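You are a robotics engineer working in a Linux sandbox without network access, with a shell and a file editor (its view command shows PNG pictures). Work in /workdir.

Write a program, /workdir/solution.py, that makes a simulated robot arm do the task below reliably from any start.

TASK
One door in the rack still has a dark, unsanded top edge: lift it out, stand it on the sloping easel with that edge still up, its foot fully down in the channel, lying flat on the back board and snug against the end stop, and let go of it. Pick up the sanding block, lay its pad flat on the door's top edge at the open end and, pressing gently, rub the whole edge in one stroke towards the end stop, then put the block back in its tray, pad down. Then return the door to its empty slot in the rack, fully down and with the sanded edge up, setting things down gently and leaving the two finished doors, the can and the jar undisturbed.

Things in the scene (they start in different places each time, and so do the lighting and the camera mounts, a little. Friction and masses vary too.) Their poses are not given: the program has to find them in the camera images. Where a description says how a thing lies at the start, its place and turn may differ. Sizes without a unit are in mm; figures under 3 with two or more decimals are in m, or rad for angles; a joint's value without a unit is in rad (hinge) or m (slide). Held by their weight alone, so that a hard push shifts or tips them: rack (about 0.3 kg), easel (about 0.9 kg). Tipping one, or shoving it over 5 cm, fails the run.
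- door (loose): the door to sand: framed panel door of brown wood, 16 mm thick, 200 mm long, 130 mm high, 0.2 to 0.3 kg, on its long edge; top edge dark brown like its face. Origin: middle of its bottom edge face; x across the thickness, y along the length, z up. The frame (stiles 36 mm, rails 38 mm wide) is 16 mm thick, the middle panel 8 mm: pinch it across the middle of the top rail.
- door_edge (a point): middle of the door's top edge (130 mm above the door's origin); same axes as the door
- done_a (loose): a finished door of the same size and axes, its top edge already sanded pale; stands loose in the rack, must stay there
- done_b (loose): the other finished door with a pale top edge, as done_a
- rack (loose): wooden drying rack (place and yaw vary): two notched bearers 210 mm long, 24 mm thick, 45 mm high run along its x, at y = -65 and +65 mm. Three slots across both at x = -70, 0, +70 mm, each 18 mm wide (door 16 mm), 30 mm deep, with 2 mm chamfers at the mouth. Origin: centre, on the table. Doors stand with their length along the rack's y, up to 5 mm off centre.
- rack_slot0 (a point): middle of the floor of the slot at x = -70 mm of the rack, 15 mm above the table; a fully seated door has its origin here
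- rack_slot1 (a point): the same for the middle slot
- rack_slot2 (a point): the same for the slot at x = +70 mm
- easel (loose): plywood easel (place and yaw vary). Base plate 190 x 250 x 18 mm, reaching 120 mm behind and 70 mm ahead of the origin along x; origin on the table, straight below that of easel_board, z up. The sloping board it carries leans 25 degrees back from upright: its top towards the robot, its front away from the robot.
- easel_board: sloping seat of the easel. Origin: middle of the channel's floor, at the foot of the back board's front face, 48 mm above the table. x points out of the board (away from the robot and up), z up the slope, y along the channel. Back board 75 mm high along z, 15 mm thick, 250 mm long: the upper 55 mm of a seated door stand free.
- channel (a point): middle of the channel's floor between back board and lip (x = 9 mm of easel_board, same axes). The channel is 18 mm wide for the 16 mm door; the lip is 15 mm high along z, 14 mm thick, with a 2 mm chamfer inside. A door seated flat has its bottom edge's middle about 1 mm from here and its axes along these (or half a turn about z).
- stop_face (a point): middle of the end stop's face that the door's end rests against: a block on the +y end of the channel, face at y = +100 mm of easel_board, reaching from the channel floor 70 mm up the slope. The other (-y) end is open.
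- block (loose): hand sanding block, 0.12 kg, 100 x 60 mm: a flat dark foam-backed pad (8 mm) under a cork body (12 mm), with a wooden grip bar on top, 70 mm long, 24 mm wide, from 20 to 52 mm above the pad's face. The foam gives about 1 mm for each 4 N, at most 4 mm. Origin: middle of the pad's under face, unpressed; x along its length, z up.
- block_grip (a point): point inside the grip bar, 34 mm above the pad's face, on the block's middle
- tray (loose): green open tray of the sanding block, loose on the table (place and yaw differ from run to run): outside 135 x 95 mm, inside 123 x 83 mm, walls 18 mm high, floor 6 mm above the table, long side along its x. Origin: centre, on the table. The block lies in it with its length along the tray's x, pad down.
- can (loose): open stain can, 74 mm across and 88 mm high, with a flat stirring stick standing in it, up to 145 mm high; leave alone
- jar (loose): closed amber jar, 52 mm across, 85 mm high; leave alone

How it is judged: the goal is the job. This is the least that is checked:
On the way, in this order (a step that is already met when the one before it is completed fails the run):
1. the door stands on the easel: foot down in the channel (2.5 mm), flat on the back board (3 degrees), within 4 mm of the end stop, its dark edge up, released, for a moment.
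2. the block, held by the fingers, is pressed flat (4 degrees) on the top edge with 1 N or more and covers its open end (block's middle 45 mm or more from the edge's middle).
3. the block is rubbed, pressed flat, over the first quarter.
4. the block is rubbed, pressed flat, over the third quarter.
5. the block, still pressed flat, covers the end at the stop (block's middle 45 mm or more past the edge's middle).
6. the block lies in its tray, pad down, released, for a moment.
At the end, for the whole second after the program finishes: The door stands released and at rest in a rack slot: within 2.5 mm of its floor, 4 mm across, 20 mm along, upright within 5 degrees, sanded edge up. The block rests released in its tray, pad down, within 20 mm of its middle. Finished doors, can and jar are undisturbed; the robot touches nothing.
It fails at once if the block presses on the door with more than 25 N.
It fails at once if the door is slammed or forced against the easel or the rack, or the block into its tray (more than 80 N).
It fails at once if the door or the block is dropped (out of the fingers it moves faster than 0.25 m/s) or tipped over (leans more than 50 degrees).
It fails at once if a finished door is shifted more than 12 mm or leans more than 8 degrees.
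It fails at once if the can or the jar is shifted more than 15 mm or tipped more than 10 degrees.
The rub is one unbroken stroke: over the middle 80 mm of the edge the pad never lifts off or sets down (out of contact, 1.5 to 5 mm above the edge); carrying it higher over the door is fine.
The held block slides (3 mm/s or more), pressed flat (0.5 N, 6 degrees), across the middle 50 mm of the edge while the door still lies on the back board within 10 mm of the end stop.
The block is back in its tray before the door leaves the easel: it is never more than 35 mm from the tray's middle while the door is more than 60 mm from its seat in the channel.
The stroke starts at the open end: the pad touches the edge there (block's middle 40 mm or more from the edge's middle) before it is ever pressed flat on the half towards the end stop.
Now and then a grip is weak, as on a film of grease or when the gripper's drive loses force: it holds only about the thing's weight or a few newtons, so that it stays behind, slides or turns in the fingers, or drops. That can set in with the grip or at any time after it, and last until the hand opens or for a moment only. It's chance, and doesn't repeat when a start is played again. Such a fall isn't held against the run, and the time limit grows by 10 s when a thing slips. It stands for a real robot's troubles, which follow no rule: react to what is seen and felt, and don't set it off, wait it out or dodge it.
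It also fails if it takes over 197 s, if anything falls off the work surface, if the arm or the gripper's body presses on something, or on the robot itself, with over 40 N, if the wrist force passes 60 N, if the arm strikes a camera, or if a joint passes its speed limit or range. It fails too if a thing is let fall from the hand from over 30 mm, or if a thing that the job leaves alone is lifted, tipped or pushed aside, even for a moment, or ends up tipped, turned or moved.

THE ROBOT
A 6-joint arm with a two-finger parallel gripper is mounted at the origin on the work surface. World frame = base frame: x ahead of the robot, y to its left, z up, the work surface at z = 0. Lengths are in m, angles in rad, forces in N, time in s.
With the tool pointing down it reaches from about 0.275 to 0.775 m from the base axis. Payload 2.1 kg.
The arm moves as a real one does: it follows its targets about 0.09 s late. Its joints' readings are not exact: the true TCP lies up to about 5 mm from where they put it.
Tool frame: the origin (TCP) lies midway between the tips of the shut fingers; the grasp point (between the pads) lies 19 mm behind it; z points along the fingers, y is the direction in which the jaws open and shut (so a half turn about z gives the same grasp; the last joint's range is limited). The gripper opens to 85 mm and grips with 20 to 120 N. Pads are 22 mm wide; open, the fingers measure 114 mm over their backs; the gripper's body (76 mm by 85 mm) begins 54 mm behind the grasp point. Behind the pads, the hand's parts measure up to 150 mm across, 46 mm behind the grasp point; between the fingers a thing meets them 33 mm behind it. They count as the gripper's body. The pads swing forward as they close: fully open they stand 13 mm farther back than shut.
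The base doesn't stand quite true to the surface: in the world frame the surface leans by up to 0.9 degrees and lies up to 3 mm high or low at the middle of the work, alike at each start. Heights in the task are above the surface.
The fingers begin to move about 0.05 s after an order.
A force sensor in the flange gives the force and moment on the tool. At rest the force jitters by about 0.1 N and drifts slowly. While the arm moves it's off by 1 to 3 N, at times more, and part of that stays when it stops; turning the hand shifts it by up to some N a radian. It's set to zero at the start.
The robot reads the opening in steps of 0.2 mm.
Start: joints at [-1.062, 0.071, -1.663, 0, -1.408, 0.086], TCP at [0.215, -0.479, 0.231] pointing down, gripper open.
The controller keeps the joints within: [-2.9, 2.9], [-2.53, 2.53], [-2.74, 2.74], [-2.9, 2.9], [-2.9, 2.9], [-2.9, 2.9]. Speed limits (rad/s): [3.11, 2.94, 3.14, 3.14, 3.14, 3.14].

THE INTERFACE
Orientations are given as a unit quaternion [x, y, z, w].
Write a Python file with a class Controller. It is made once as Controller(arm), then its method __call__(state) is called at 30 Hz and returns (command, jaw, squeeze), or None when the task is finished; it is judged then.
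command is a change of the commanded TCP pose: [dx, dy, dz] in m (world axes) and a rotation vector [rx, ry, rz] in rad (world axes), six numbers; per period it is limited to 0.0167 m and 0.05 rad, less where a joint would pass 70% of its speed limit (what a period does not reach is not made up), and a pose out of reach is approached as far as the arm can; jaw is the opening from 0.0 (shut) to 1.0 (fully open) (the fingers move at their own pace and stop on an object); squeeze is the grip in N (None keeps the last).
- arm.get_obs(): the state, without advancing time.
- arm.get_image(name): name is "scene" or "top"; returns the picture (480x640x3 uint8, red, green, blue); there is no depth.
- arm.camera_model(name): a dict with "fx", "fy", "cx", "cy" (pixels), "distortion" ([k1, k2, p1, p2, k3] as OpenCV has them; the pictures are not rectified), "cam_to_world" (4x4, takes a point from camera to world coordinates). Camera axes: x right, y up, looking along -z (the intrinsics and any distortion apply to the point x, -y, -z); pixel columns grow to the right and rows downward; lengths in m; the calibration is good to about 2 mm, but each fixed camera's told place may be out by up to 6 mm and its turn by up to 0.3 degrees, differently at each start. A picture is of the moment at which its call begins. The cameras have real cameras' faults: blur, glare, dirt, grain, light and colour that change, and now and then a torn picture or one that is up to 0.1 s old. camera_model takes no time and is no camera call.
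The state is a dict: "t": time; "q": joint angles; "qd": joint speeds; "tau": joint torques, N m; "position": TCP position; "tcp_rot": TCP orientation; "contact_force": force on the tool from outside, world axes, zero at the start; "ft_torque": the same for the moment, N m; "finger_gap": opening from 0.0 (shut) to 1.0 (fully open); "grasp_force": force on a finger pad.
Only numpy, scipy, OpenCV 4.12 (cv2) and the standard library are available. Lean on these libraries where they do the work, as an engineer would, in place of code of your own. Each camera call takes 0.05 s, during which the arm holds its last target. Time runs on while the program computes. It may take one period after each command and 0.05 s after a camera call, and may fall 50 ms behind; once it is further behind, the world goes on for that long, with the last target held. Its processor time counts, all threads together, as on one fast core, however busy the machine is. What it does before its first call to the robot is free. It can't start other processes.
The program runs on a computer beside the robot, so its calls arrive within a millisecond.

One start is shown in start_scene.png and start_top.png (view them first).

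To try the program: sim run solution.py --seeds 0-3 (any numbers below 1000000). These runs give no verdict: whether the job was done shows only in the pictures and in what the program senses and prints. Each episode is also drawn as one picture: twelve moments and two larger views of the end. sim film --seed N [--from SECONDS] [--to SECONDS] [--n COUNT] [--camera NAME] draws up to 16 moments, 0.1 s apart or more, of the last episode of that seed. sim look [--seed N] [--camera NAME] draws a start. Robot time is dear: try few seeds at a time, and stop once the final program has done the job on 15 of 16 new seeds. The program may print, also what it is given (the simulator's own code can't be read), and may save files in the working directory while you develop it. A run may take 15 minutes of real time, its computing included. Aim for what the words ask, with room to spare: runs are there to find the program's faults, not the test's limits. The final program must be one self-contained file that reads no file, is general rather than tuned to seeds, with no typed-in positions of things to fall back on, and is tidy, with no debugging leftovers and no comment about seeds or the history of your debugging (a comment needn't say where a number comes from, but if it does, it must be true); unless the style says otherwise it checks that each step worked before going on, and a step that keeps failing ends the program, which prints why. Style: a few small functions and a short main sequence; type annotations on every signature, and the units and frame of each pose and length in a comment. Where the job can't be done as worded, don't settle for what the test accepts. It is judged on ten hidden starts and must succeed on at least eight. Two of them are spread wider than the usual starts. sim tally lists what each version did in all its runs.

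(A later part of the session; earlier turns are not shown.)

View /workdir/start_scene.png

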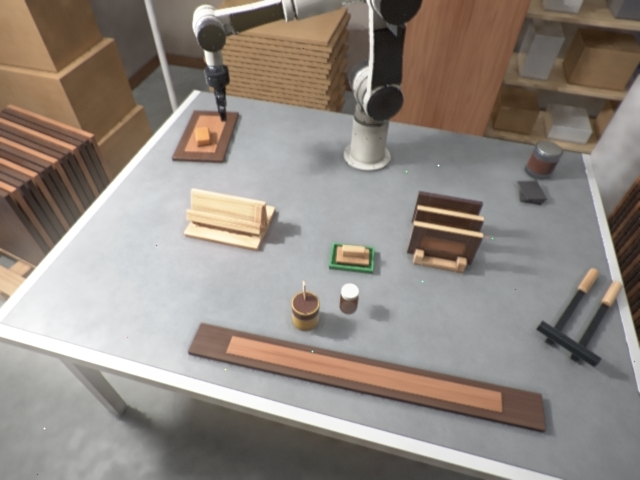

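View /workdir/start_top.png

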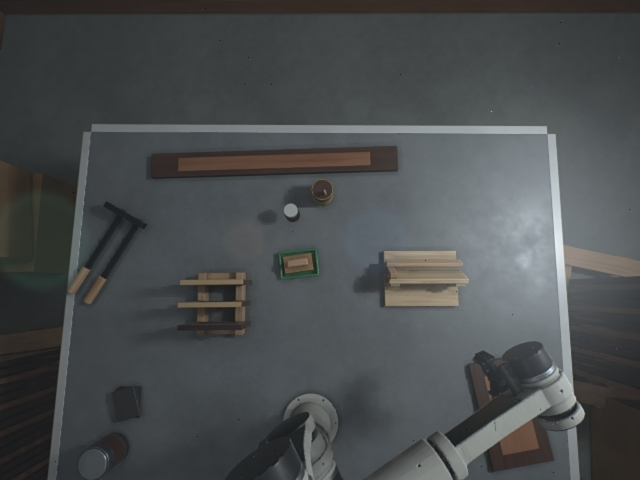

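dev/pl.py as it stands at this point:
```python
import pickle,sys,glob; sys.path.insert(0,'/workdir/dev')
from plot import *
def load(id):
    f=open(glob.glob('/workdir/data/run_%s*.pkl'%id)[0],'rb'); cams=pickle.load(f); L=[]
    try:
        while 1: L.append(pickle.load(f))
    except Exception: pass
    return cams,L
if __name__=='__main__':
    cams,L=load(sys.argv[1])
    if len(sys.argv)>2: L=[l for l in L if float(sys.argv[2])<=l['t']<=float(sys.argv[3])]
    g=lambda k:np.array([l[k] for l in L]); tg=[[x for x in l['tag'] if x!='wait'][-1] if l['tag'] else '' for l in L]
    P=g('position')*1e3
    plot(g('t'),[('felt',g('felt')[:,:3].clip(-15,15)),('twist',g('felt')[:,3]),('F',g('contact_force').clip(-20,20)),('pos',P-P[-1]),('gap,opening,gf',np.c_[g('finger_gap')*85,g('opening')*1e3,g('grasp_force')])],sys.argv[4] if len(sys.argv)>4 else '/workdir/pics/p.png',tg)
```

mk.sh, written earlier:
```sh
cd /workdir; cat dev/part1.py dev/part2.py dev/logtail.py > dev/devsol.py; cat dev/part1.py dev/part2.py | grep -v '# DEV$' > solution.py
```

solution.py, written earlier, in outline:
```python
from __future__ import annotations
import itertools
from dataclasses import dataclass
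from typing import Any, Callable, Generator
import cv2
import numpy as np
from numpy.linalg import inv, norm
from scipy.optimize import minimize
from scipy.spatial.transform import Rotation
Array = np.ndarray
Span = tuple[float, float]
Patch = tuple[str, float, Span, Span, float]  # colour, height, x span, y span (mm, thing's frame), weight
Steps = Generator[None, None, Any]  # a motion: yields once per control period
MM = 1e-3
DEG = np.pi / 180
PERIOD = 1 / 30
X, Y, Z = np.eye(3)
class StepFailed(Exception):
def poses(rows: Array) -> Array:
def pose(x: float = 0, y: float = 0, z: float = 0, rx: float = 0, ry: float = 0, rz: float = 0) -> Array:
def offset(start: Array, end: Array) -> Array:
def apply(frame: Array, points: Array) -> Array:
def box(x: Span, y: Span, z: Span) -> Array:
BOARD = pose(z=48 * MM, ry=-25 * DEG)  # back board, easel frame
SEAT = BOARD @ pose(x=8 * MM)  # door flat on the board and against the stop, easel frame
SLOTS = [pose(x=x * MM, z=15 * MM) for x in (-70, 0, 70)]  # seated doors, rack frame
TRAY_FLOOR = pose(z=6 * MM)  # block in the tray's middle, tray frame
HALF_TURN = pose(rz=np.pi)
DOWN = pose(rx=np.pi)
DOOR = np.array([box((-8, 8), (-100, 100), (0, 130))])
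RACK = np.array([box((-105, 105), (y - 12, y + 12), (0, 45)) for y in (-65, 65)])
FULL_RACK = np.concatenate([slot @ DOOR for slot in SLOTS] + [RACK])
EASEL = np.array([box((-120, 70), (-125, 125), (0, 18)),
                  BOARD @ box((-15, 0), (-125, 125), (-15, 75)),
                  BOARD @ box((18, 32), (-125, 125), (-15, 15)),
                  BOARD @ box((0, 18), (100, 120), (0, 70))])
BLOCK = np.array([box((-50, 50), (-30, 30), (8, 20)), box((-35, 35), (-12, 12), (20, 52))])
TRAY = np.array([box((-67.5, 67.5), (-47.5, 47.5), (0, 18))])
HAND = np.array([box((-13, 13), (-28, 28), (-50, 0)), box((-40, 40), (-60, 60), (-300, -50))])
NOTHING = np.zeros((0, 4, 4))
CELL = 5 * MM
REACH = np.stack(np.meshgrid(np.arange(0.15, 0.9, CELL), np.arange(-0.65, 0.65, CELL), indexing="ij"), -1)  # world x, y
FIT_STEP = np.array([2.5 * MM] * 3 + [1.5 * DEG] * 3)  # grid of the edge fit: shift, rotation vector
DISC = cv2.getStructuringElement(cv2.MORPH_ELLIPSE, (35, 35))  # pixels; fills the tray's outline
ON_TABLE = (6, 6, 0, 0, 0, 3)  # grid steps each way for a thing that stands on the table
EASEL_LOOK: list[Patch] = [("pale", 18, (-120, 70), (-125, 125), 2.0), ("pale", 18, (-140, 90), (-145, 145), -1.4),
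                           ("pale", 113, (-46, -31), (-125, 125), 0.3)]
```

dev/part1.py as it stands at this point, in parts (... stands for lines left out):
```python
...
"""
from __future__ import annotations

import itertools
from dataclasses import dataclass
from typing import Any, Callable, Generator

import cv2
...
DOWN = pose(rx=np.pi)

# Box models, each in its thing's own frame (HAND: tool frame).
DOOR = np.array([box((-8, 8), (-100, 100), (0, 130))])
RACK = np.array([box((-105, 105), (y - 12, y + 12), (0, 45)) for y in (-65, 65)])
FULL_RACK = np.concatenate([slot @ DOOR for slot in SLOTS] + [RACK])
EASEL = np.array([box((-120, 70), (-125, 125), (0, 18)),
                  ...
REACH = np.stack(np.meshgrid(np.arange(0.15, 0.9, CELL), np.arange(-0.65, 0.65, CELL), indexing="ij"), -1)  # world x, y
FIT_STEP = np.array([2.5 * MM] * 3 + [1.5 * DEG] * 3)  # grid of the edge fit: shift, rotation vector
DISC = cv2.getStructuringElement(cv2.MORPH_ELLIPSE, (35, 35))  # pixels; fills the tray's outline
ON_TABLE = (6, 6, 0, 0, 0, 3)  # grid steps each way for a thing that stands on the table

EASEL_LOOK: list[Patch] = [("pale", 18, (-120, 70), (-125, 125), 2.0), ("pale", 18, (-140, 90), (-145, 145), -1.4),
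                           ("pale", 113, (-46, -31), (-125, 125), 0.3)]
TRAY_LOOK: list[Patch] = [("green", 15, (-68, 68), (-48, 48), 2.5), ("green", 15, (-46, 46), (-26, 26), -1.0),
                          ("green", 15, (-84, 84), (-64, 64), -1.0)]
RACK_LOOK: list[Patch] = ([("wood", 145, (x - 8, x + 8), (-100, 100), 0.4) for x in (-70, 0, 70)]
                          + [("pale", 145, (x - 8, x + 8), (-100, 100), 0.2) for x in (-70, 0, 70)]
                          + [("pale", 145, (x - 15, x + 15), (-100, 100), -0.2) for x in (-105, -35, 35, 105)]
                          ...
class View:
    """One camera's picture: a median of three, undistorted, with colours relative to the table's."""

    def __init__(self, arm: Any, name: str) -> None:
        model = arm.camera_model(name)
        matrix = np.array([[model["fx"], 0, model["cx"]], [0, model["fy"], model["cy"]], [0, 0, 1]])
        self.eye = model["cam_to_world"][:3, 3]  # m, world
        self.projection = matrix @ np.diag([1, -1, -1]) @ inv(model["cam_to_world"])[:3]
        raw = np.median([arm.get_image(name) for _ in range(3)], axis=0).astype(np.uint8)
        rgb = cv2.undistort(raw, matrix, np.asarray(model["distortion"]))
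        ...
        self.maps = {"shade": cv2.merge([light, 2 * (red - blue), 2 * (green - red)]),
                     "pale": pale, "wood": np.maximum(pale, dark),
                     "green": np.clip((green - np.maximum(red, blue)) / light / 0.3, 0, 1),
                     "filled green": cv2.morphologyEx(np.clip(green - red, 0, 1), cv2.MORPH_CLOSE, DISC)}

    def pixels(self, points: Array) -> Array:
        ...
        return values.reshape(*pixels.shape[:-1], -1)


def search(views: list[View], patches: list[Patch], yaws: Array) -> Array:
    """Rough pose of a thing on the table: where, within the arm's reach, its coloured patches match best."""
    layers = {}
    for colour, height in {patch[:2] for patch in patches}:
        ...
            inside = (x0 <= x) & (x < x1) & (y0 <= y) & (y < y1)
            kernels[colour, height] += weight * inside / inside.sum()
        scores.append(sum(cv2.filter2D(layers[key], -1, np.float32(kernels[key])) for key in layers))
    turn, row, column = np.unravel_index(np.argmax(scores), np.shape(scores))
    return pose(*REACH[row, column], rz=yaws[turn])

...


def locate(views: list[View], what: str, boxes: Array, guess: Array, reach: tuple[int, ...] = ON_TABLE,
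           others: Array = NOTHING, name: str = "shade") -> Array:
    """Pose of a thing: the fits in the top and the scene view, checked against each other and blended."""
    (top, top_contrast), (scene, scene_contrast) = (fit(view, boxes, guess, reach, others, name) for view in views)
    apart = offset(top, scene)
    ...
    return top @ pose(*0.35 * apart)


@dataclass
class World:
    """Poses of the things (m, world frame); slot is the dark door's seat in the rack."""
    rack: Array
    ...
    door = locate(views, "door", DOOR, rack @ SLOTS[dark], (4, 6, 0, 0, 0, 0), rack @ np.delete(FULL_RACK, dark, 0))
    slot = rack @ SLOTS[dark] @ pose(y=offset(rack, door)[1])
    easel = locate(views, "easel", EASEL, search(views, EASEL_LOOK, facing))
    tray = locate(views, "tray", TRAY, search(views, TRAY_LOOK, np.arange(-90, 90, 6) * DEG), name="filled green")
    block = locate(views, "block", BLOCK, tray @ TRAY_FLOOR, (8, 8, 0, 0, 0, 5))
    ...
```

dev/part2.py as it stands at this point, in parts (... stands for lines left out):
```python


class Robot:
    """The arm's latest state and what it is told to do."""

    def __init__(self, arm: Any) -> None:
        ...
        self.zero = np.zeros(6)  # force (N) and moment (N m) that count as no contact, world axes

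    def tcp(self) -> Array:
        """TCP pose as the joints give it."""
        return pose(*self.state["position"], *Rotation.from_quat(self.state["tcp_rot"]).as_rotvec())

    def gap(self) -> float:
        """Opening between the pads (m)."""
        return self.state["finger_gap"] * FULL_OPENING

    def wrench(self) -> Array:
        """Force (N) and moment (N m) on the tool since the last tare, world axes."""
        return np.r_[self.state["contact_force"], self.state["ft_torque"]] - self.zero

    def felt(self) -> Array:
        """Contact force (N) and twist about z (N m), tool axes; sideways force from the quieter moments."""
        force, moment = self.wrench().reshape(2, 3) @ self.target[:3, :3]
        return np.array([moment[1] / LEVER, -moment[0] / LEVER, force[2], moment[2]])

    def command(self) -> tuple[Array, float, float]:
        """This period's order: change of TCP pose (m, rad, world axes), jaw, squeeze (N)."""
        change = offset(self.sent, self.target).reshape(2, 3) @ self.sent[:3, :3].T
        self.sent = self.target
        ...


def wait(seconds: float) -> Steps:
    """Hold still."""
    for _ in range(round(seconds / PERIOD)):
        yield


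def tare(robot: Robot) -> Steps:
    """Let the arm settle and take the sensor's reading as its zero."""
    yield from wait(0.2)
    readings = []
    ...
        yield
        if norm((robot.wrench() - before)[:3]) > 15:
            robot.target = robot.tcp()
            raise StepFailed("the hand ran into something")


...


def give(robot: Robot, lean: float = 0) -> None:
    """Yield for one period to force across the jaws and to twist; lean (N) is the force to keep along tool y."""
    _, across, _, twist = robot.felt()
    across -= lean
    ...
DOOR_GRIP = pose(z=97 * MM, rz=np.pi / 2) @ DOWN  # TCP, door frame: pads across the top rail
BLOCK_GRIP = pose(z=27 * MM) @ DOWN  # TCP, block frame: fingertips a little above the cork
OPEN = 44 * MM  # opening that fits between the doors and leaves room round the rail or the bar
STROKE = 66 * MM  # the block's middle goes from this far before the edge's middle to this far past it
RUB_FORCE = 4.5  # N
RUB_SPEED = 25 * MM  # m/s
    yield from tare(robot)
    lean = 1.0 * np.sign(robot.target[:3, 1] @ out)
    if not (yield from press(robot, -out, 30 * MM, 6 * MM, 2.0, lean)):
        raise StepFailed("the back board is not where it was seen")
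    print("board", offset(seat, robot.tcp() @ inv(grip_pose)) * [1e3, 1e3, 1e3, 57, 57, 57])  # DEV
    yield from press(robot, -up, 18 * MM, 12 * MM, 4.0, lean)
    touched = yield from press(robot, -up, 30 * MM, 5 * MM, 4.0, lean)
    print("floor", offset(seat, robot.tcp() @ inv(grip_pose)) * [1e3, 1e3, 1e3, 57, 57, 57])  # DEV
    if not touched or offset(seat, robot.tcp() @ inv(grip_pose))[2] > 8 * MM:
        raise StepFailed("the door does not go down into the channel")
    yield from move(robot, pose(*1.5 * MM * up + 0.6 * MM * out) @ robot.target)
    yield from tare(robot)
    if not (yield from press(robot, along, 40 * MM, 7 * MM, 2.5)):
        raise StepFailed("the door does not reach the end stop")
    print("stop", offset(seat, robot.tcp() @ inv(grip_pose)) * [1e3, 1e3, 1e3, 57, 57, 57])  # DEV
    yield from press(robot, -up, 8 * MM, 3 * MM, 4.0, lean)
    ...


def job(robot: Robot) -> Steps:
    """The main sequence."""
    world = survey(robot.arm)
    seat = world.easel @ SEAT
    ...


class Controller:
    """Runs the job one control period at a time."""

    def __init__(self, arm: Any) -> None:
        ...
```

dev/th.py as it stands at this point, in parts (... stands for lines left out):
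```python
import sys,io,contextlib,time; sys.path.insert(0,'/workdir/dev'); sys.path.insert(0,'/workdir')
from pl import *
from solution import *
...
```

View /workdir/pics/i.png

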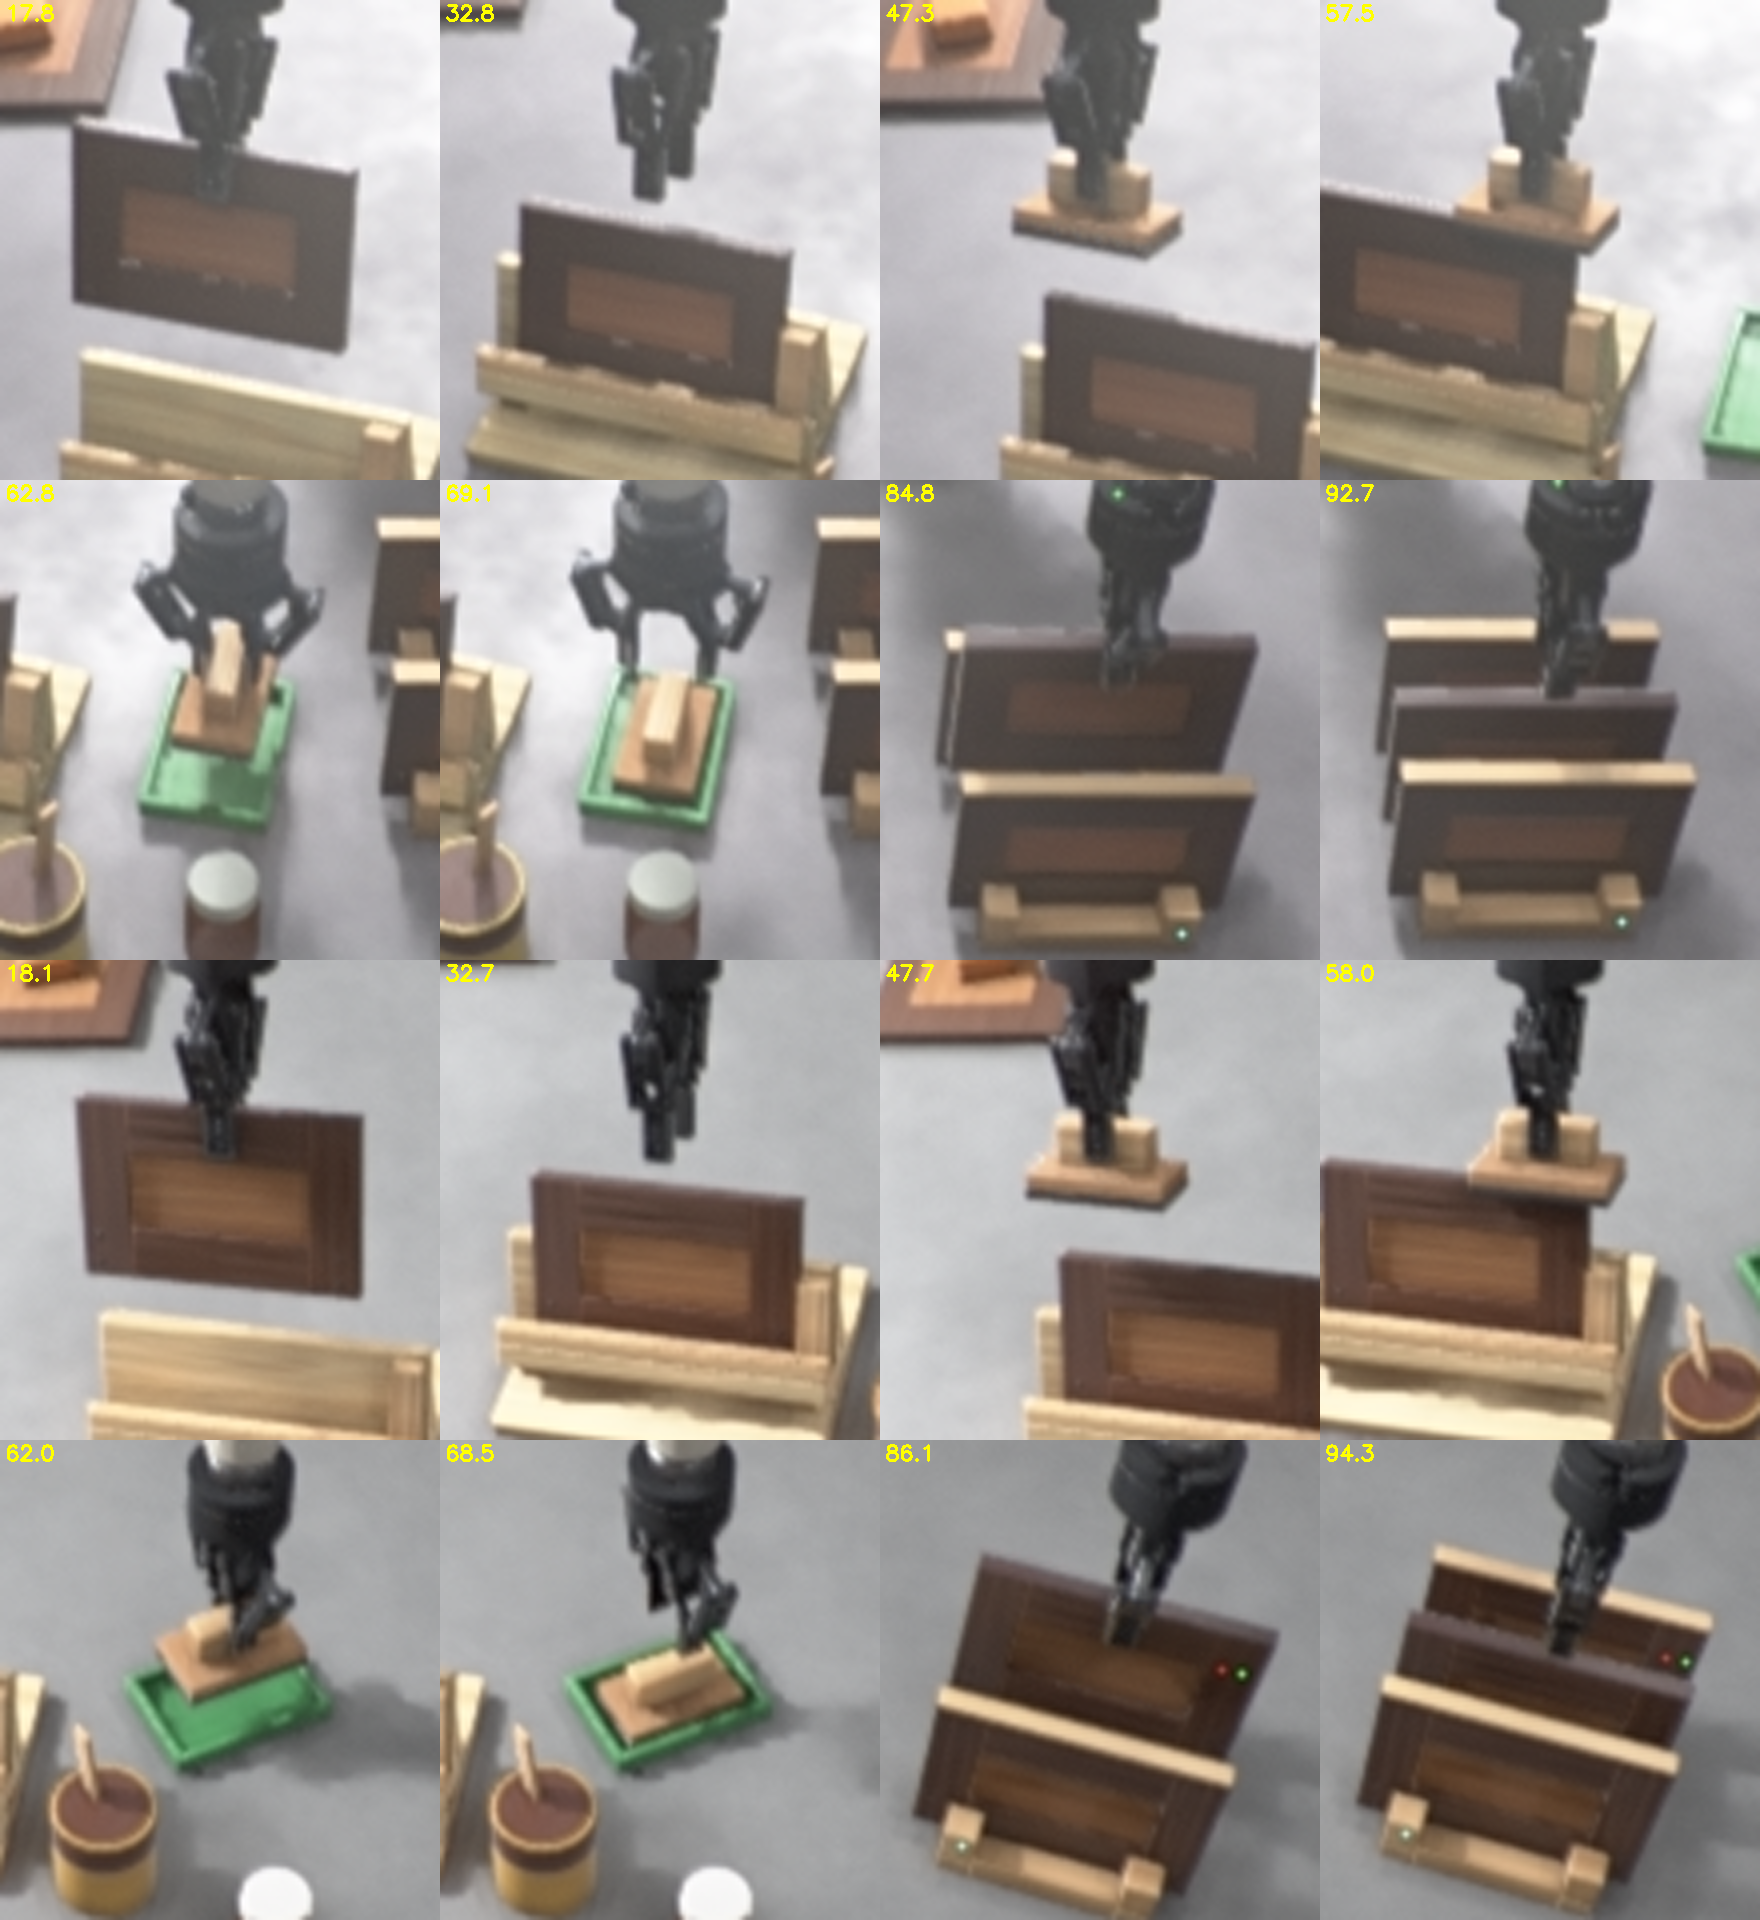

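```bash
cd /workdir; python3 - <<'E'
s=open('dev/part1.py').read()
s=s.replace("DOOR = np.array([box((-8, 8), (-100, 100), (0, 130))])",
"DOOR = np.array([box((-8, 8), (-100, 100), (0, 130))])\nPANEL = np.array([box((-8.2, 8.2), (-64, 64), (38, 92))])  # outline of the door's lighter panel on its faces")
s=s.replace('''    def __init__(self, arm: Any, name: str) -> None:
        model = arm.camera_model(name)
''','''    def __init__(self, arm: Any, name: str, shift: Array = np.zeros(3)) -> None:
        """shift: correction (m, world) to the camera's told place."""
        model = arm.camera_model(name)
        to_world = pose(*shift) @ model["cam_to_world"]
''').replace('self.eye = model["cam_to_world"][:3, 3]','self.eye = to_world[:3, 3]').replace('inv(model["cam_to_world"])[:3]','inv(to_world)[:3]')
s=s.replace('''RACK_LOOK:''','''BLOCK_LOOK: list[Patch] = [("pale", 22, (-50, 50), (-30, 30), 2.0), ("pale", 22, (-70, 70), (-50, 50), -1.8),
                           ("pale", 54, (-35, 35), (-12, 12), 0.3)]
RACK_LOOK:''')
s=s.replace('''def search(views: list[View], patches: list[Patch], yaws: Array) -> Array:
    """Rough pose of a thing on the table: where, within the arm's reach, its coloured patches match best."""''',
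'''def search(views: list[View], patches: list[Patch], yaws: Array, region: Array | bool = True) -> Array:
    """Rough pose of a thing on the table: where, in a region (mask on REACH), its coloured patches match best."""''')
s=s.replace("np.argmax(scores), np.shape","np.argmax(np.where(region, scores, -np.inf)), np.shape")
s=s.replace('''ON_TABLE = (6''','''FACING = np.arange(-60, 61, 6) * DEG  # yaws at which the rack and the easel are sought
ANY_YAW = np.arange(-90, 90, 6) * DEG
ON_TABLE = (6''')
s=s[:s.index("@dataclass\nclass World")]
s+='''def find_rack(views: list[View]) -> tuple[Array, int]:
    """Pose of the rack, and the slot of the door whose top edge is dark."""
    rough = search(views, RACK_LOOK, FACING)
    shifted = [rough @ pose(x=x * MM) for x in (-70, 0, 70)]  # the pattern of doors repeats every 70 mm
    rough = max(shifted, key=lambda guess: sum(fit(view, FULL_RACK, guess, ON_TABLE)[1] for view in views))
    rack = locate(views, "rack", FULL_RACK, rough)
    edge = np.linspace([0, -80 * MM, 130 * MM], [0, 80 * MM, 130 * MM], 20)  # door frame
    paleness = np.zeros(3)
    for view in views:
        seen = fit(view, FULL_RACK, rack, ON_TABLE)[0]
        paleness += view.sample("pale", view.pixels(apply(seen @ SLOTS, edge))).mean((1, 2)) / len(views)
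    print("pale", paleness)  # DEV
    if np.diff(np.sort(paleness))[0] < 0.25:
        raise StepFailed("no door's top edge is clearly the dark one")
    return rack, int(paleness.argmin())
'''
open('dev/part1.py','w').write(s)
E
cat > dev/part2.py <<'E'


# ---------------------------------------------------------------- the things

DOOR_GRIP = pose(z=93 * MM, rz=np.pi / 2) @ DOWN  # TCP, door frame: pads across the middle of the top rail
BLOCK_GRIP = pose(z=28 * MM) @ DOWN  # TCP, block frame: pads across the bar, fingertips clear of the cork


@dataclass
class Thing:
    """The door or the block."""
    name: str
    boxes: Array  # own frame
    width: float  # m, between the pads
    play: tuple[int, ...]  # fit steps by which it can slide and turn between the pads, own axes
    turn_noise: float  # rad; a smaller turn in the hand cannot be told from a picture
    proper_grip: Array  # TCP, own frame
    grip: Array  # TCP as it is held now, own frame
    rest: Array  # world pose at which it last stood
    home: Array  # world pose at which it belongs
    lost_at: Array | None = None  # m, world: where it left the hand unchecked, until it is found again


@dataclass
class World:
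    """What is known of the scene."""
    door: Thing
    block: Thing
    easel: Array  # world pose
    fixtures: Array  # world boxes that stay put
    scene_shift: Array  # m, world: brings the scene camera into line with the blended poses
    parking: Array  # world TCP pose at which the arm hides nothing


def polar(tcp: Array) -> Array:
    """A TCP pose as radius (m), bearing (rad), height (m) and z-y-x turns (rad) from pointing straight down."""
    bearing = np.arctan2(tcp[1, 3], tcp[0, 3])
    turns = Rotation.from_matrix((pose(rz=-bearing) @ tcp @ DOWN)[:3, :3]).as_euler("ZYX")
    return np.r_[norm(tcp[:2, 3]), bearing, tcp[2, 3], turns]


def easier_turn(grip: Array, *places: Array) -> Array:
    """No turn or a half turn of a grip (TCP, thing's frame): whichever twists the wrist less at the places."""
    wrist = grip @ pose(z=-0.3)
    return min((np.eye(4), HALF_TURN), key=lambda turn: max(abs(polar(place @ turn @ wrist)[3]) for place in places))


def survey(arm: Any, parking: Array) -> World:
    """Find the rack, its dark door, the easel, the tray and the block, with the TCP at the parking pose."""
    views = [View(arm, "top"), View(arm, "scene")]
    rack, dark = find_rack(views)
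    rest_of_rack = rack @ np.delete(FULL_RACK, dark, 0)
    seen = locate(views, "door", DOOR, rack @ SLOTS[dark], (4, 6, 0, 0, 0, 0), rest_of_rack)
    slot = rack @ SLOTS[dark] @ pose(y=offset(rack, seen)[1])
    easel = locate(views, "easel", EASEL, search(views, EASEL_LOOK, FACING))
    tray = locate(views, "tray", TRAY, search(views, TRAY_LOOK, ANY_YAW), name="filled green") @ TRAY_FLOOR
    tray = tray @ easier_turn(BLOCK_GRIP, tray)
    block = locate(views, "block", BLOCK, tray, (8, 8, 0, 0, 0, 5))
    shifts = [(place - fit(views[1], boxes, place, ON_TABLE)[0])[:3, 3]
              for boxes, place in ((FULL_RACK, rack), (EASEL, easel))]
    door_grip = easier_turn(DOOR_GRIP, slot, easel @ SEAT) @ DOOR_GRIP
    return World(
        Thing("door", np.concatenate([DOOR, PANEL]), 16 * MM, (0, 6, 12, 8, 0, 0), 2 * DEG,
              door_grip, door_grip, slot, slot),
        Thing("block", BLOCK, 24 * MM, (14, 0, 8, 0, 10, 0), 6 * DEG, BLOCK_GRIP, BLOCK_GRIP, block, tray),
        easel, np.concatenate([rest_of_rack, easel @ EASEL]), np.mean(shifts, axis=0), parking)


def spot(view: View, thing: Thing, expected: Array, others: Array) -> tuple[Array, float]:
    """Pose of a thing that may have slid or turned from its expected pose, and the contrast of its edges there."""
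    pivot = pose(z=thing.proper_grip[2, 3] + 19 * MM)  # between the pads, thing's frame
    near, far = (fit(view, inv(pivot) @ thing.boxes, expected @ pivot, reach, others)
                 for reach in (tuple(np.minimum(thing.play, (4, 4, 3, 1, 1, 1))), thing.play))
    found, strength = far if far[1] > 1.15 * near[1] else near
    print("  spot", thing.name, offset(expected, found @ inv(pivot)) * [1e3, 1e3, 1e3, 57, 57, 57], round(near[1], 2), round(far[1], 2))  # DEV
    return found @ inv(pivot), strength


def has_moved(thing: Thing, expected: Array, seen: Array) -> bool:
    """Whether a thing's seen pose is farther from the expected one than the cameras' and the arm's errors explain."""
    change = offset(expected, seen)
    return norm(change[:2]) > 13 * MM or abs(change[2]) > 9 * MM or norm(change[3:]) > thing.turn_noise


# ---------------------------------------------------------------- motion

FULL_OPENING = 85 * MM
OPEN = 44 * MM  # opening that fits between the doors and leaves room round the rail or the bar
SQUEEZE, HARD_SQUEEZE = 40.0, 120.0  # N: as a rule, and once the grip has given way
LEVER = 0.25  # m, roughly, from the force sensor to where things are touched
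LAG = 0.13  # s, from a command to the reading of its effect
CREEP = 8 * MM  # m/s, towards a contact
CLEAR_HEIGHT = 0.21  # m above the table: over the doors, the stirring stick and the door on the easel


class Robot:
    """The arm's latest state and what it is told to do."""

    def __init__(self, arm: Any) -> None:
        self.arm = arm
        self.state = arm.get_obs()
        self.target = self.sent = self.tcp()  # TCP pose wanted, and the one last commanded
        self.opening = OPEN  # m, commanded
        self.zero = np.zeros(6)  # force (N) and moment (N m) that count as no contact, world axes
        self.held: Thing | None = None
        self.slipped = False  # the present grip has given way, or may have

    def tcp(self) -> Array:
        """TCP pose as the joints give it."""
        return pose(*self.state["position"], *Rotation.from_quat(self.state["tcp_rot"]).as_rotvec())

    def held_pose(self) -> Array:
        """Pose of the held thing, as far as the arm can tell."""
        return self.tcp() @ inv(self.held.grip)

    def gap(self) -> float:
        """Opening between the pads (m)."""
        return self.state["finger_gap"] * FULL_OPENING

    def wrench(self) -> Array:
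        """Force (N) and moment (N m) on the tool since the last tare, world axes."""
        return np.r_[self.state["contact_force"], self.state["ft_torque"]] - self.zero

    def felt(self) -> Array:
        """Contact force (N) and twist about z (N m), tool axes; sideways force from the quieter moments."""
        force, moment = self.wrench().reshape(2, 3) @ self.target[:3, :3]
        return np.array([moment[1] / LEVER, -moment[0] / LEVER, force[2], moment[2]])

    def watch_grip(self) -> None:
        """Note a weakening grip, and fail if the held thing has left the fingers."""
        if self.held and self.state["grasp_force"] < 0.7 * SQUEEZE:
            self.slipped = True
        if self.held and self.gap() < self.held.width - 4 * MM:
            lost, self.held = self.held, None
            lost.lost_at = self.state["position"]
            raise StepFailed(f"the {lost.name} slipped out of the fingers")

    def command(self) -> tuple[Array, float, float]:
        """This period's order: change of TCP pose (m, rad, world axes), jaw, squeeze (N)."""
        change = offset(self.sent, self.target).reshape(2, 3) @ self.sent[:3, :3].T
        self.sent = self.target
        return change.ravel(), self.opening / FULL_OPENING, HARD_SQUEEZE if self.held and self.slipped else SQUEEZE


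def wait(seconds: float) -> Steps:
    """Hold still."""
    for _ in range(round(seconds / PERIOD)):
        yield


def tare(robot: Robot) -> Steps:
    """Let the arm settle and take the sensor's reading as its zero."""
    yield from wait(0.3)
    readings = []
    for _ in range(6):
        yield
        readings.append(robot.wrench())
    robot.zero = robot.zero + np.mean(readings, axis=0)


def follow(robot: Robot, path: Callable[[float], Array], seconds: float) -> Steps:
    """Run smoothly along a free path (TCP poses for 0 to 1); stop if the force jumps."""
    forces = [robot.wrench()[:3]] * 10
    for share in (1 - np.cos(np.linspace(0, np.pi, round((seconds + 0.35) / PERIOD) + 1)[1:])) / 2:
        robot.target = path(share)
        yield
        forces.append(robot.wrench()[:3])
        if norm(forces[-1] - forces[-10]) > 14:
            robot.target = robot.tcp()
            raise StepFailed("the hand ran into something")


def move(robot: Robot, goal: Array, speed: float = 0.1) -> Steps:
    """Go straight to a TCP pose at a mean speed (m/s)."""
    start, change = robot.target, offset(robot.target, goal)
    seconds = max(norm(change[:3]) / speed, norm(change[3:]) / 0.8)
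    yield from follow(robot, lambda share: start @ pose(*share * change), seconds)


def travel(robot: Robot, goal: Array) -> Steps:
    """Go up until the hand and its load clear everything, round the base, and down to a TCP pose."""
    height = CLEAR_HEIGHT + (robot.held.grip[2, 3] if robot.held else 0)
    over_start, over_goal = (pose(z=max(0, height - tcp[2, 3])) @ tcp for tcp in (robot.target, goal))
    start, change = polar(over_start), polar(over_goal) - polar(over_start)

    def arc(share: float) -> Array:
        radius, bearing, z, *turns = start + share * change
        return pose(rz=bearing) @ pose(radius, 0, z, *Rotation.from_euler("ZYX", turns).as_rotvec()) @ DOWN

    yield from move(robot, over_start, 0.18)
    turn = max(norm(change[3:]), abs(change[1] + change[3]))
    yield from follow(robot, arc, max(norm((over_goal - over_start)[:3, 3]) / 0.25, turn / 0.8))
    yield from move(robot, goal, 0.18)


def give(robot: Robot, lean: float = 0) -> None:
    """Yield for one period to force across the jaws and to twist; lean (N) is the force to keep along tool y."""
    _, across, _, twist = robot.felt()
    across -= lean
    speed = np.clip(1.5 * MM * (across - np.clip(across, -0.2, 0.2)), -4 * MM, 4 * MM)
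    spin = np.clip(0.1 * (twist - np.clip(twist, -0.04, 0.04)), -DEG, DEG)
    robot.target = robot.target @ pose(y=speed * PERIOD, rz=spin * PERIOD)


def press(robot: Robot, direction: Array, distance: float, force: float, lean: float = 0) -> Steps:
    """Creep along a world direction, yielding sideways, until something stands firm against a force (N).

    Returns whether that happened within the distance (m).
    """
    start, track, forces = robot.target[:3, 3], [], []
    while (robot.target[:3, 3] - start) @ direction < distance:
        track.append(robot.state["position"] @ direction)
        forces.append(-robot.felt()[:3] @ robot.target[:3, :3].T @ direction)
        if len(track) > 12 and track[-1] - track[-13] < 0.3 * MM and np.median(forces[-12:]) > force / 2:
            return True
        touched = max(forces[-9:-1], default=force) >= force / 2
        if forces[-1] < force / 2:
            advance = (2 * MM if touched else CREEP) * PERIOD
        elif touched:
            advance = 0.4 * MM * (force - forces[-1]) * PERIOD
        else:
            advance = -0.5 * CREEP * LAG  # first touch: take back part of what the arm has yet to follow
        robot.target = pose(*advance * direction) @ robot.target
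        give(robot, lean)
        yield
    return False


def close_on(robot: Robot, thing: Thing) -> Steps:
    """Close slowly on a thing, letting it centre the hand so that it is not pushed about."""
    yield from tare(robot)
    for _ in range(round(8 / PERIOD)):
        if abs(robot.felt()[1]) < 1.5:
            robot.opening -= (14 * MM if robot.opening > thing.width + 4 * MM else 4 * MM) * PERIOD
        if robot.opening < thing.width - 2 * MM:
            break
        give(robot)
        yield
    robot.opening = 0
    for _ in range(round(0.5 / PERIOD)):
        give(robot)
        yield
    if abs(robot.gap() - thing.width) > 3 * MM:
        raise StepFailed(f"the fingers missed the {thing.name}")
    robot.held, robot.slipped = thing, False
    yield


def let_go(robot: Robot, opening: float = OPEN) -> Steps:
    """Ease the fingers off, so that the thing settles, then open them to an opening (m)."""
    robot.held, gap = None, robot.gap()
    for robot.opening in np.linspace(gap - MM / 2, gap + 2 * MM, 20):
        yield
    robot.opening = opening
    yield from wait(0.35)


def regrip(robot: Robot) -> Steps:
    """Take a new grip on the held thing, which stands on something, without losing the sensor's zero."""
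    thing, zero = robot.held, robot.zero
    print(f"The grip on the {thing.name} gave way: gripping it afresh.")
    thing.lost_at = robot.state["position"]
    yield from let_go(robot, thing.width + 6 * MM)
    back = pose(z=-2 * MM)  # tool frame: takes the fingertips off whatever they slid down to
    yield from move(robot, robot.target @ back)
    yield from close_on(robot, thing)
    thing.grip, thing.lost_at, robot.zero = thing.grip @ back, None, zero


def back_off(robot: Robot) -> Steps:
    """Draw the hand back along itself, clear of where it was working."""
    yield from move(robot, robot.target @ pose(z=-75 * MM))


# ---------------------------------------------------------------- the job

TRIES = 4
SET_FORCE = 4.0  # N, with which a thing is set down
RUB_FORCE = 4.5  # N
RUB_SPEED = 25 * MM  # m/s
STROKE = 66 * MM  # the block's middle goes from this far before the edge's middle to this far past it


def look(robot: Robot, world: World) -> Steps:
    """Let the arm settle. Returns the scene camera's view and the world boxes that hide things in it."""
    yield from wait(0.25)
    return View(robot.arm, "scene", world.scene_shift), np.concatenate([world.fixtures, robot.tcp() @ HAND])


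def find_door(robot: Robot, world: World) -> Steps:
    """Look for the door, which has left the hand, in its slot or on the easel, whichever is nearer."""
    door = world.door
    place = min((door.home, world.easel @ SEAT), key=lambda near: norm(near[:2, 3] - door.lost_at[:2]))
    view, others = yield from look(robot, world)
    seen, strength = spot(view, door, place @ pose(y=-10 * MM * (place is not door.home)), others)
    if strength < 0.27:
        raise StepFailed("the door is neither in its slot nor on the easel")
    on_floor = offset(place, seen)[2] < 9 * MM
    door.rest = place @ pose(y=offset(place, seen)[1]) if on_floor else seen


def find_block(robot: Robot, world: World) -> Steps:
    """Move aside and look for the block, pad down, round about where it left the hand."""
    block = world.block
    yield from travel(robot, world.parking)
    views = [View(robot.arm, "top"), View(robot.arm, "scene")]
    rough = search(views, BLOCK_LOOK, ANY_YAW, norm(REACH - block.lost_at[:2], axis=-1) < 0.12)
    if norm((rough - block.home)[:2, 3]) < 50 * MM:
        rough = rough @ TRAY_FLOOR
    seen = locate(views, "block", BLOCK, rough, least=0.36)
    block.rest = seen @ easier_turn(BLOCK_GRIP, seen)


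def pick_up(robot: Robot, world: World, thing: Thing) -> Steps:
    """Grip a thing, unless it is held already, and lift it out of its place; put it back if the grip is weak."""
    if robot.held is thing:
        return
    if thing.lost_at is not None:
        yield from (find_door if thing is world.door else find_block)(robot, world)
    thing.grip, thing.lost_at = thing.proper_grip, thing.rest[:3, 3]
    yield from travel(robot, thing.rest @ pose(z=60 * MM) @ thing.grip)
    yield from move(robot, thing.rest @ thing.grip, 0.08)
    yield from close_on(robot, thing)
    centring = robot.target @ inv(thing.rest @ thing.grip)  # from the seen pose to the felt one, world
    print("centring", offset(thing.rest, centring @ thing.rest) * [1e3, 1e3, 1e3, 57, 57, 57])  # DEV
    if norm((thing.rest - thing.home)[:3, 3]) < 20 * MM:
        thing.home = centring @ thing.home
    thing.rest, thing.lost_at = centring @ thing.rest, None
    if not robot.slipped:
        yield from move(robot, thing.rest @ pose(z=40 * MM) @ thing.grip, 0.04)
        if not robot.slipped:
            return
        yield from tare(robot)
        yield from press(robot, -thing.rest[:3, 2], 45 * MM, SET_FORCE)
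    yield from let_go(robot)
    raise StepFailed(f"the grip on the {thing.name} is weak")


def present(robot: Robot, world: World, place: Array) -> Steps:
    """Carry the held thing to a pose in clear view and allow for any slip. Returns its seen pose, tool frame."""
    thing = robot.held
    yield from travel(robot, place @ thing.grip)
    view, others = yield from look(robot, world)
    seen, strength = spot(view, thing, robot.held_pose(), others)
    if strength > 0.27 and has_moved(thing, robot.held_pose(), seen):
        print(f"The {thing.name} has moved in the fingers.")
        thing.grip, robot.slipped = inv(seen) @ robot.tcp(), True
    return inv(robot.tcp()) @ seen


def lower(robot: Robot, place: Array, height: float, force: float) -> Steps:
    """Creep the held thing from a height (m) above a pose down to it. Returns how high above it (m) it stood."""
    yield from move(robot, place @ pose(z=height) @ robot.held.grip)
    yield from tare(robot)
    if not (yield from press(robot, -place[:3, 2], height + 20 * MM, force)):
        raise StepFailed(f"the {robot.held.name} meets nothing where it should be set down")
    print("down", offset(place, robot.held_pose()) * [1e3, 1e3, 1e3, 57, 57, 57])  # DEV
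    return offset(place, robot.held_pose())[2]


def put_home(robot: Robot, depth: float, nudge: float) -> Steps:
    """Set the held thing down at home, a depth (m) below a rim; if it catches, try nudges (m) along its x."""
    thing = robot.held
    for steps in (0, 1, -1, 2, -2):
        place = thing.home @ pose(x=steps * nudge)
        if (yield from lower(robot, place, depth + 12 * MM, SET_FORCE)) < depth / 2 + 2 * MM:
            thing.rest = place
            yield from let_go(robot)
            yield from back_off(robot)
            return
    raise StepFailed(f"the {thing.name} does not go fully down")


def slide_into_channel(robot: Robot, seat: Array) -> Steps:
    """Feel the held door onto the back board, down the channel and along to the stop, where its seat pose is."""
    out, along, up = seat[:3, :3].T
    yield from move(robot, seat @ pose(14 * MM, -22 * MM, 32 * MM) @ robot.held.grip)
    yield from tare(robot)
    lean = np.sign(robot.target[:3, 1] @ out)  # 1 N against the board
    if not (yield from press(robot, -out, 32 * MM, 2.0, lean)):
        raise StepFailed("the back board is not where it was seen")
    landed = yield from press(robot, -up, 55 * MM, SET_FORCE, lean)
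    print("floor", offset(seat, robot.held_pose()) * [1e3, 1e3, 1e3, 57, 57, 57])  # DEV
    if not landed or offset(seat, robot.held_pose())[2] > 12 * MM:
        raise StepFailed("the door does not go down into the channel")
    if robot.slipped:
        yield from regrip(robot)
    yield from move(robot, pose(*1.5 * MM * up + 0.6 * MM * out) @ robot.target)
    yield from tare(robot)
    if not (yield from press(robot, along, 45 * MM, 2.5)):
        raise StepFailed("the door does not reach the end stop")
    if not (yield from press(robot, -up, 10 * MM, SET_FORCE, lean)):
        raise StepFailed("the door does not settle in the channel")
    print("seat", offset(seat, robot.held_pose()) * [1e3, 1e3, 1e3, 57, 57, 57])  # DEV


def stand_door_on_easel(robot: Robot, world: World) -> Steps:
    """Take the door to the easel, seat it, let go, and see that it is down and against the stop."""
    door, seat = world.door, world.easel @ SEAT
    yield from pick_up(robot, world, door)
    yield from present(robot, world, seat @ pose(14 * MM, -22 * MM, 135 * MM))
    yield from slide_into_channel(robot, seat)
    credible = np.array([15 * MM, 8 * MM, 7 * MM, 0.5 * DEG, 0.5 * DEG, 2 * DEG])  # felt against seen, seat axes
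    door.rest = seat @ pose(*np.clip(offset(seat, robot.held_pose()), -credible, credible))
    yield from let_go(robot)
    yield from back_off(robot)
    view, others = yield from look(robot, world)
    seen_seat = fit(view, EASEL, world.easel, ON_TABLE, seat @ DOOR)[0] @ SEAT
    error = offset(seen_seat, spot(view, door, seen_seat, others)[0])
    if error[1] < -4 * MM or error[2] > 7 * MM or abs(error[3]) > 3 * DEG:
        door.lost_at = seat[:3, 3]
        raise StepFailed("the door is not seated against the end stop")


def stroke(robot: Robot, along: Array, up: Array, length: float) -> Steps:
    """Rub the held block a length (m) along a world direction, keeping it pressed down; regrip it if it slips."""
    start, speed, heights, regrips = robot.target[:3, 3], 0.0, [], 0
    while (robot.target[:3, 3] - start) @ along < length:
        heights.append(robot.target[:3, 3] @ up)
        if robot.slipped or max(heights[-45:]) - heights[-1] > 3 * MM:  # the fingers are sliding down the bar
            if regrips == TRIES:
                raise StepFailed("the block keeps slipping in the fingers")
            yield from regrip(robot)
            speed, heights, regrips = 0.0, [], regrips + 1
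        force = robot.wrench()[:3] @ up
        speed += 0.2 * (RUB_SPEED * (force > RUB_FORCE / 2) - speed)
        robot.target = pose(*(speed * along + 0.7 * MM * (force - RUB_FORCE) * up) * PERIOD) @ robot.target
        yield


def sand_edge(robot: Robot, world: World) -> Steps:
    """Fetch the block, lay it on the door's top edge at the open end and rub it to the stop's end."""
    block = world.block
    _, along, up = world.door.rest[:3, :3].T
    start = world.door.rest @ pose(y=-STROKE, z=130 * MM, rz=np.pi / 2)
    start = start @ easier_turn(BLOCK_GRIP, start)
    yield from pick_up(robot, world, block)
    before = yield from present(robot, world, start @ pose(z=50 * MM))
    if (yield from lower(robot, start, 15 * MM, RUB_FORCE)) < -8 * MM:
        robot.slipped = True  # the bar has been pushed up between the pads
    yield from stroke(robot, along, up, 2 * STROKE)
    view, others = yield from look(robot, world)
    expected = robot.tcp() @ before
    behind = (expected - spot(view, block, expected, others)[0])[:3, 3] @ along
    if behind > 6 * MM:
        print("The block has stayed behind in the fingers: finishing the stroke.")
        block.grip = inv(pose(*-behind * along) @ robot.held_pose()) @ robot.tcp()
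        robot.slipped = True
        yield from stroke(robot, along, up, behind)
    yield from move(robot, pose(*40 * MM * up) @ robot.target, 0.06)


def return_block(robot: Robot, world: World) -> Steps:
    """Put the block back in its tray and see that it lies there."""
    block = world.block
    yield from pick_up(robot, world, block)
    if robot.slipped:
        side_on = pose(*block.home[:2, 3], CLEAR_HEIGHT, rz=np.pi / 2)  # its length across the scene camera's view
        yield from present(robot, world, side_on @ easier_turn(BLOCK_GRIP, side_on))
    yield from travel(robot, block.home @ pose(z=60 * MM) @ block.grip)
    yield from put_home(robot, 12 * MM, 8 * MM)
    view, others = yield from look(robot, world)
    seen, strength = fit(view, BLOCK, block.rest, ON_TABLE, others)
    print("tray", offset(block.home, seen) * [1e3, 1e3, 1e3, 57, 57, 57], round(strength, 2))  # DEV
    if strength < 0.25 or norm((seen - block.home)[:2, 3]) > 18 * MM:
        block.lost_at = block.home[:3, 3]
        raise StepFailed("the block does not lie in the middle of its tray")


def return_door(robot: Robot, world: World) -> Steps:
    """Put the door back in its slot and see that it stands there."""
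    door = world.door
    yield from pick_up(robot, world, door)
    yield from present(robot, world, door.home @ pose(z=CLEAR_HEIGHT - 15 * MM))
    yield from put_home(robot, 30 * MM, 3 * MM)
    view, others = yield from look(robot, world)
    error = offset(door.home, spot(view, door, door.home, others)[0])
    if error[2] > 15 * MM or abs(error[3]) > 4 * DEG:
        door.lost_at = door.home[:3, 3]
        raise StepFailed("the door does not stand fully down in its slot")


def take_survey(robot: Robot) -> Steps:
    """Survey the scene from the start pose. Returns the World."""
    yield from wait(0.1)
    return survey(robot.arm, robot.target)


def insist(robot: Robot, step: Callable[..., Steps], *args: Any) -> Steps:
    """Run a step, watching the grip; after a failure back off and try again, a few times. Returns its result."""
    for tries_left in reversed(range(TRIES)):
        try:
            return (yield from step(robot, *args))
        except StepFailed as failure:
            print(f"{robot.state['t']:.1f} s, {step.__name__}: {failure}.")
            if not tries_left:
                raise StepFailed(f"{step.__name__} failed {TRIES} times, last because {failure}") from failure
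        yield from recover(robot)


def recover(robot: Robot) -> Steps:
    """Get clear after a failed step: open an empty hand, doubt the grip of a full one, and back off if low."""
    robot.slipped = robot.held is not None
    if not robot.held:
        robot.opening = OPEN
        yield from wait(0.5)
    if robot.target[2, 3] < CLEAR_HEIGHT:
        with suppress(StepFailed):  # a thing lost on the way out is sought by the next try
            yield from back_off(robot)
    robot.opening = robot.opening if robot.held else OPEN


def job(robot: Robot) -> Steps:
    """The main sequence."""
    world = yield from insist(robot, take_survey)
    for step in (stand_door_on_easel, sand_edge, return_block, return_door):
        yield from insist(robot, step, world)


class Controller:
    """Runs the job one control period at a time."""

    def __init__(self, arm: Any) -> None:
        self.robot = Robot(arm)
        self.steps = job(self.robot)

    def __call__(self, state: dict[str, Any]) -> tuple[Array, float, float] | None:
        self.robot.state = state
        failure = self.robot.watch_grip()
        try:
            if failure:
                self.steps.throw(failure)
            else:
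                next(self.steps)
        except StopIteration:
            print("Done.")
            return None
        except StepFailed as reason:
            print(f"Giving up: {reason}.")
            return None
        return self.robot.command()
E
python3 - <<'E'
p='/workdir/dev/part2.py'; s=open(p).read()
s=s.replace('''    def watch_grip(self) -> None:
        """Note a weakening grip, and fail if the held thing has left the fingers."""''','''    def watch_grip(self) -> StepFailed | None:
        """Note a weakening grip. Returns a failure if the held thing has left the fingers."""''')
s=s.replace('''            raise StepFailed(f"the {lost.name} slipped out of the fingers")
''','''            return StepFailed(f"the {lost.name} slipped out of the fingers")
        return None
''').replace("Run a step, watching the grip; after","Run a step; after")
open(p,'w').write(s)
p='/workdir/dev/part1.py'; s=open(p).read()
s=s.replace("import itertools\n","import itertools\nfrom contextlib import suppress\n")
s=s.replace('''others: Array = NOTHING, name: str = "shade") -> Array:
    """Pose of a thing: the fits in the top and the scene view, checked against each other and blended."""''','''others: Array = NOTHING, name: str = "shade", least: float = 0.12) -> Array:
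    """Pose of a thing: its fits in the top and the scene view, which need a least contrast and must agree, blended."""''').replace("< 0.15 or","< least or")
open(p,'w').write(s)
E
sh dev/mk.sh
cat > dev/th.py <<'E'
import sys,io,contextlib,time; sys.path.insert(0,'/workdir/dev'); sys.path.insert(0,'/workdir')
from pl import *
from solution import *
np.set_printoptions(precision=1,suppress=True,linewidth=200)
U=np.array([1e3]*3+[57.3]*3)
class A:
    def __init__(s,cams,ims): s.c=cams; s.ims=ims; s.i=0
    def camera_model(s,n): return s.c[n]
    def get_image(s,n): s.i+=1; return [i[2] for i in s.ims if i[1]==n][s.i%3]
rng=np.random.default_rng(0)
for id in sys.argv[1:]:
    cams,L=load(id); a=A(cams,L[0]['ims']); w=survey(a,np.eye(4)); print(id)
    vs=[View(a,'top'),View(a,'scene')]
    b=search(vs,BLOCK_LOOK,ANY_YAW,norm(REACH-w.block.rest[:2,3]-[0,-.06],axis=-1)<.12); print('block search',offset(w.block.rest,b)*U, 'empty',[round(fit(v,BLOCK,pose(.35,-.15),ON_TABLE)[1],2) for v in vs],[round(fit(v,BLOCK,w.easel,ON_TABLE)[1],2) for v in vs])
    E=[l for l in L[1:] if l['ims']]
    for k,l in enumerate(E):
        v=View(A(cams,l['ims']),'scene',w.scene_shift); tcp=pose(*l['position'],*Rotation.from_quat(l['tcp_rot']).as_rotvec()); o=np.concatenate([w.fixtures,tcp@HAND])
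        if k==0: th,g=w.door,tcp@inv(pose(z=.004)@w.door.grip)
        elif k in(2,3): th,g=w.block,tcp@inv(BLOCK_GRIP)
        elif k==1: th,g=w.door,w.easel@SEAT
        elif k==7: th,g=w.door,w.door.home; print('   empty easel %.2f'%spot(v,th,w.easel@SEAT,o)[1])
        else: continue
        if k==1: print('   empty slot %.2f'%spot(v,th,w.door.home,o)[1])
        t=time.process_time(); r,c=spot(v,th,g,o); t=time.process_time()-t; errs=[]
        for j in range(5):
            P=pose(z=th.grip[2,3]+.019); d=rng.uniform(-.8,.8,6)*np.array(th.play)*FIT_STEP
            e=offset(r,spot(v,th,r@P@pose(*d)@inv(P),o)[0])*U; errs.append(np.abs(e).max())
        print(k,th.name,offset(g,r)*U,'%.2f %.1fs'%(c,t),np.array(errs))
E
OMP_NUM_THREADS=1 python3 dev/th.py 10540 12970 12971 12968
```

```text
10540
block search [ 107.6 -122.3   -6.     0.     0.   119.5] empty [np.float64(0.09), np.float64(0.12)] [np.float64(0.22), np.float64(0.2)]
0 door [-0.   4.5 -2.3  0.3  0.  -0. ] 0.46 1.1s [0.2 0.2 0.2 0.1 0.2]
   empty slot 0.31
1 door [ 0.   2.3  2.3  1.  -0.  -0. ] 0.45 0.2s [0.8 0.9 0.3 3.3 0.3]
2 block [ 1.4  0.  -8.4 -0.  -1.5 -0. ] 0.41 0.8s [0.7 0.4 0.7 1.5 4.6]
3 block [ 1.1 -0.   1.3 -0.  -1.6 -0. ] 0.42 1.5s [1.  2.  4.8 2.  0.6]
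   empty easel 0.26
7 door [ 0.   6.   1.8  0.1 -0.   0. ] 0.42 0.2s [1.1 0.6 0.6 0.2 1. ]
12970
block search [-1.2  2.8 -6.   0.   0.  -1.6] empty [np.float64(0.09), np.float64(0.09)] [np.float64(0.28), np.float64(0.17)]
0 door [-0.  -4.6 -3.2  0.3 -0.   0. ] 0.42 0.7s [0.1 0.8 0.6 0.2 0.3]
   empty slot 0.34
1 door [ 0.   2.3 -1.7  0.2  0.   0. ] 0.38 0.3s [0.  0.2 1.8 0.3 2.6]
2 block [ -8.6   0.  -10.6   0.   -0.6  -0. ] 0.39 1.0s [2.9 3.1 2.3 0.9 1.4]
3 block [-7.8 -0.  -2.  -0.  -2.3 -0. ] 0.40 0.3s [1.6 1.  1.1 1.2 0.9]
   empty easel 0.28
7 door [ 0.  -0.4  1.8  0.3  0.  -0. ] 0.37 0.2s [20.4  5.9  0.6  0.3 20.8]
12971
block search [ 0.5 -1.7 -6.   0.   0.   1.5] empty [np.float64(0.15), np.float64(0.08)] [np.float64(0.29), np.float64(0.24)]
0 door [ 0.   1.8 -8.2  0.6 -0.   0. ] 0.47 0.8s [0.1 0.3 0.1 0.1 0.2]
   empty slot 0.34
1 door [ 0.   3.8  0.2  0.5  0.  -0. ] 0.40 0.3s [2.  0.1 2.1 1.7 0.6]
2 block [-4.4 -0.  -8.9 -0.   1.  -0. ] 0.41 0.5s [7.5 6.1 5.6 7.  0.2]
3 block [-4.9  0.  -6.6  0.  -1.7 -0. ] 0.45 0.3s [0.4 0.6 0.3 0.2 0.6]
   empty easel 0.30
7 door [-0.  -0.2 -1.7  0.6  0.   0. ] 0.37 0.2s [ 5.9 17.2  0.6  3.2  0.5]
12968
block search [-0.6 -2.8 -6.   0.   0.   0.1] empty [np.float64(0.21), np.float64(0.13)] [np.float64(0.26), np.float64(0.22)]
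0 door [ 0.   2.8 -1.1  0.7  0.  -0. ] 0.44 0.4s [0.1 0.3 0.5 0.2 0.2]
   empty slot 0.47
1 door [ 0.   0.8  1.7  0.8 -0.  -0. ] 0.44 0.3s [1.3 0.3 0.5 1.2 0.8]
2 block [ 2.   0.  -8.7 -0.   3.9  0. ] 0.38 0.5s [9.1 0.7 1.8 1.9 8.1]
3 block [ 4.1  0.   2.4 -0.  -2.3  0. ] 0.41 0.5s [4.8 1.8 3.4 2.9 3.2]
```

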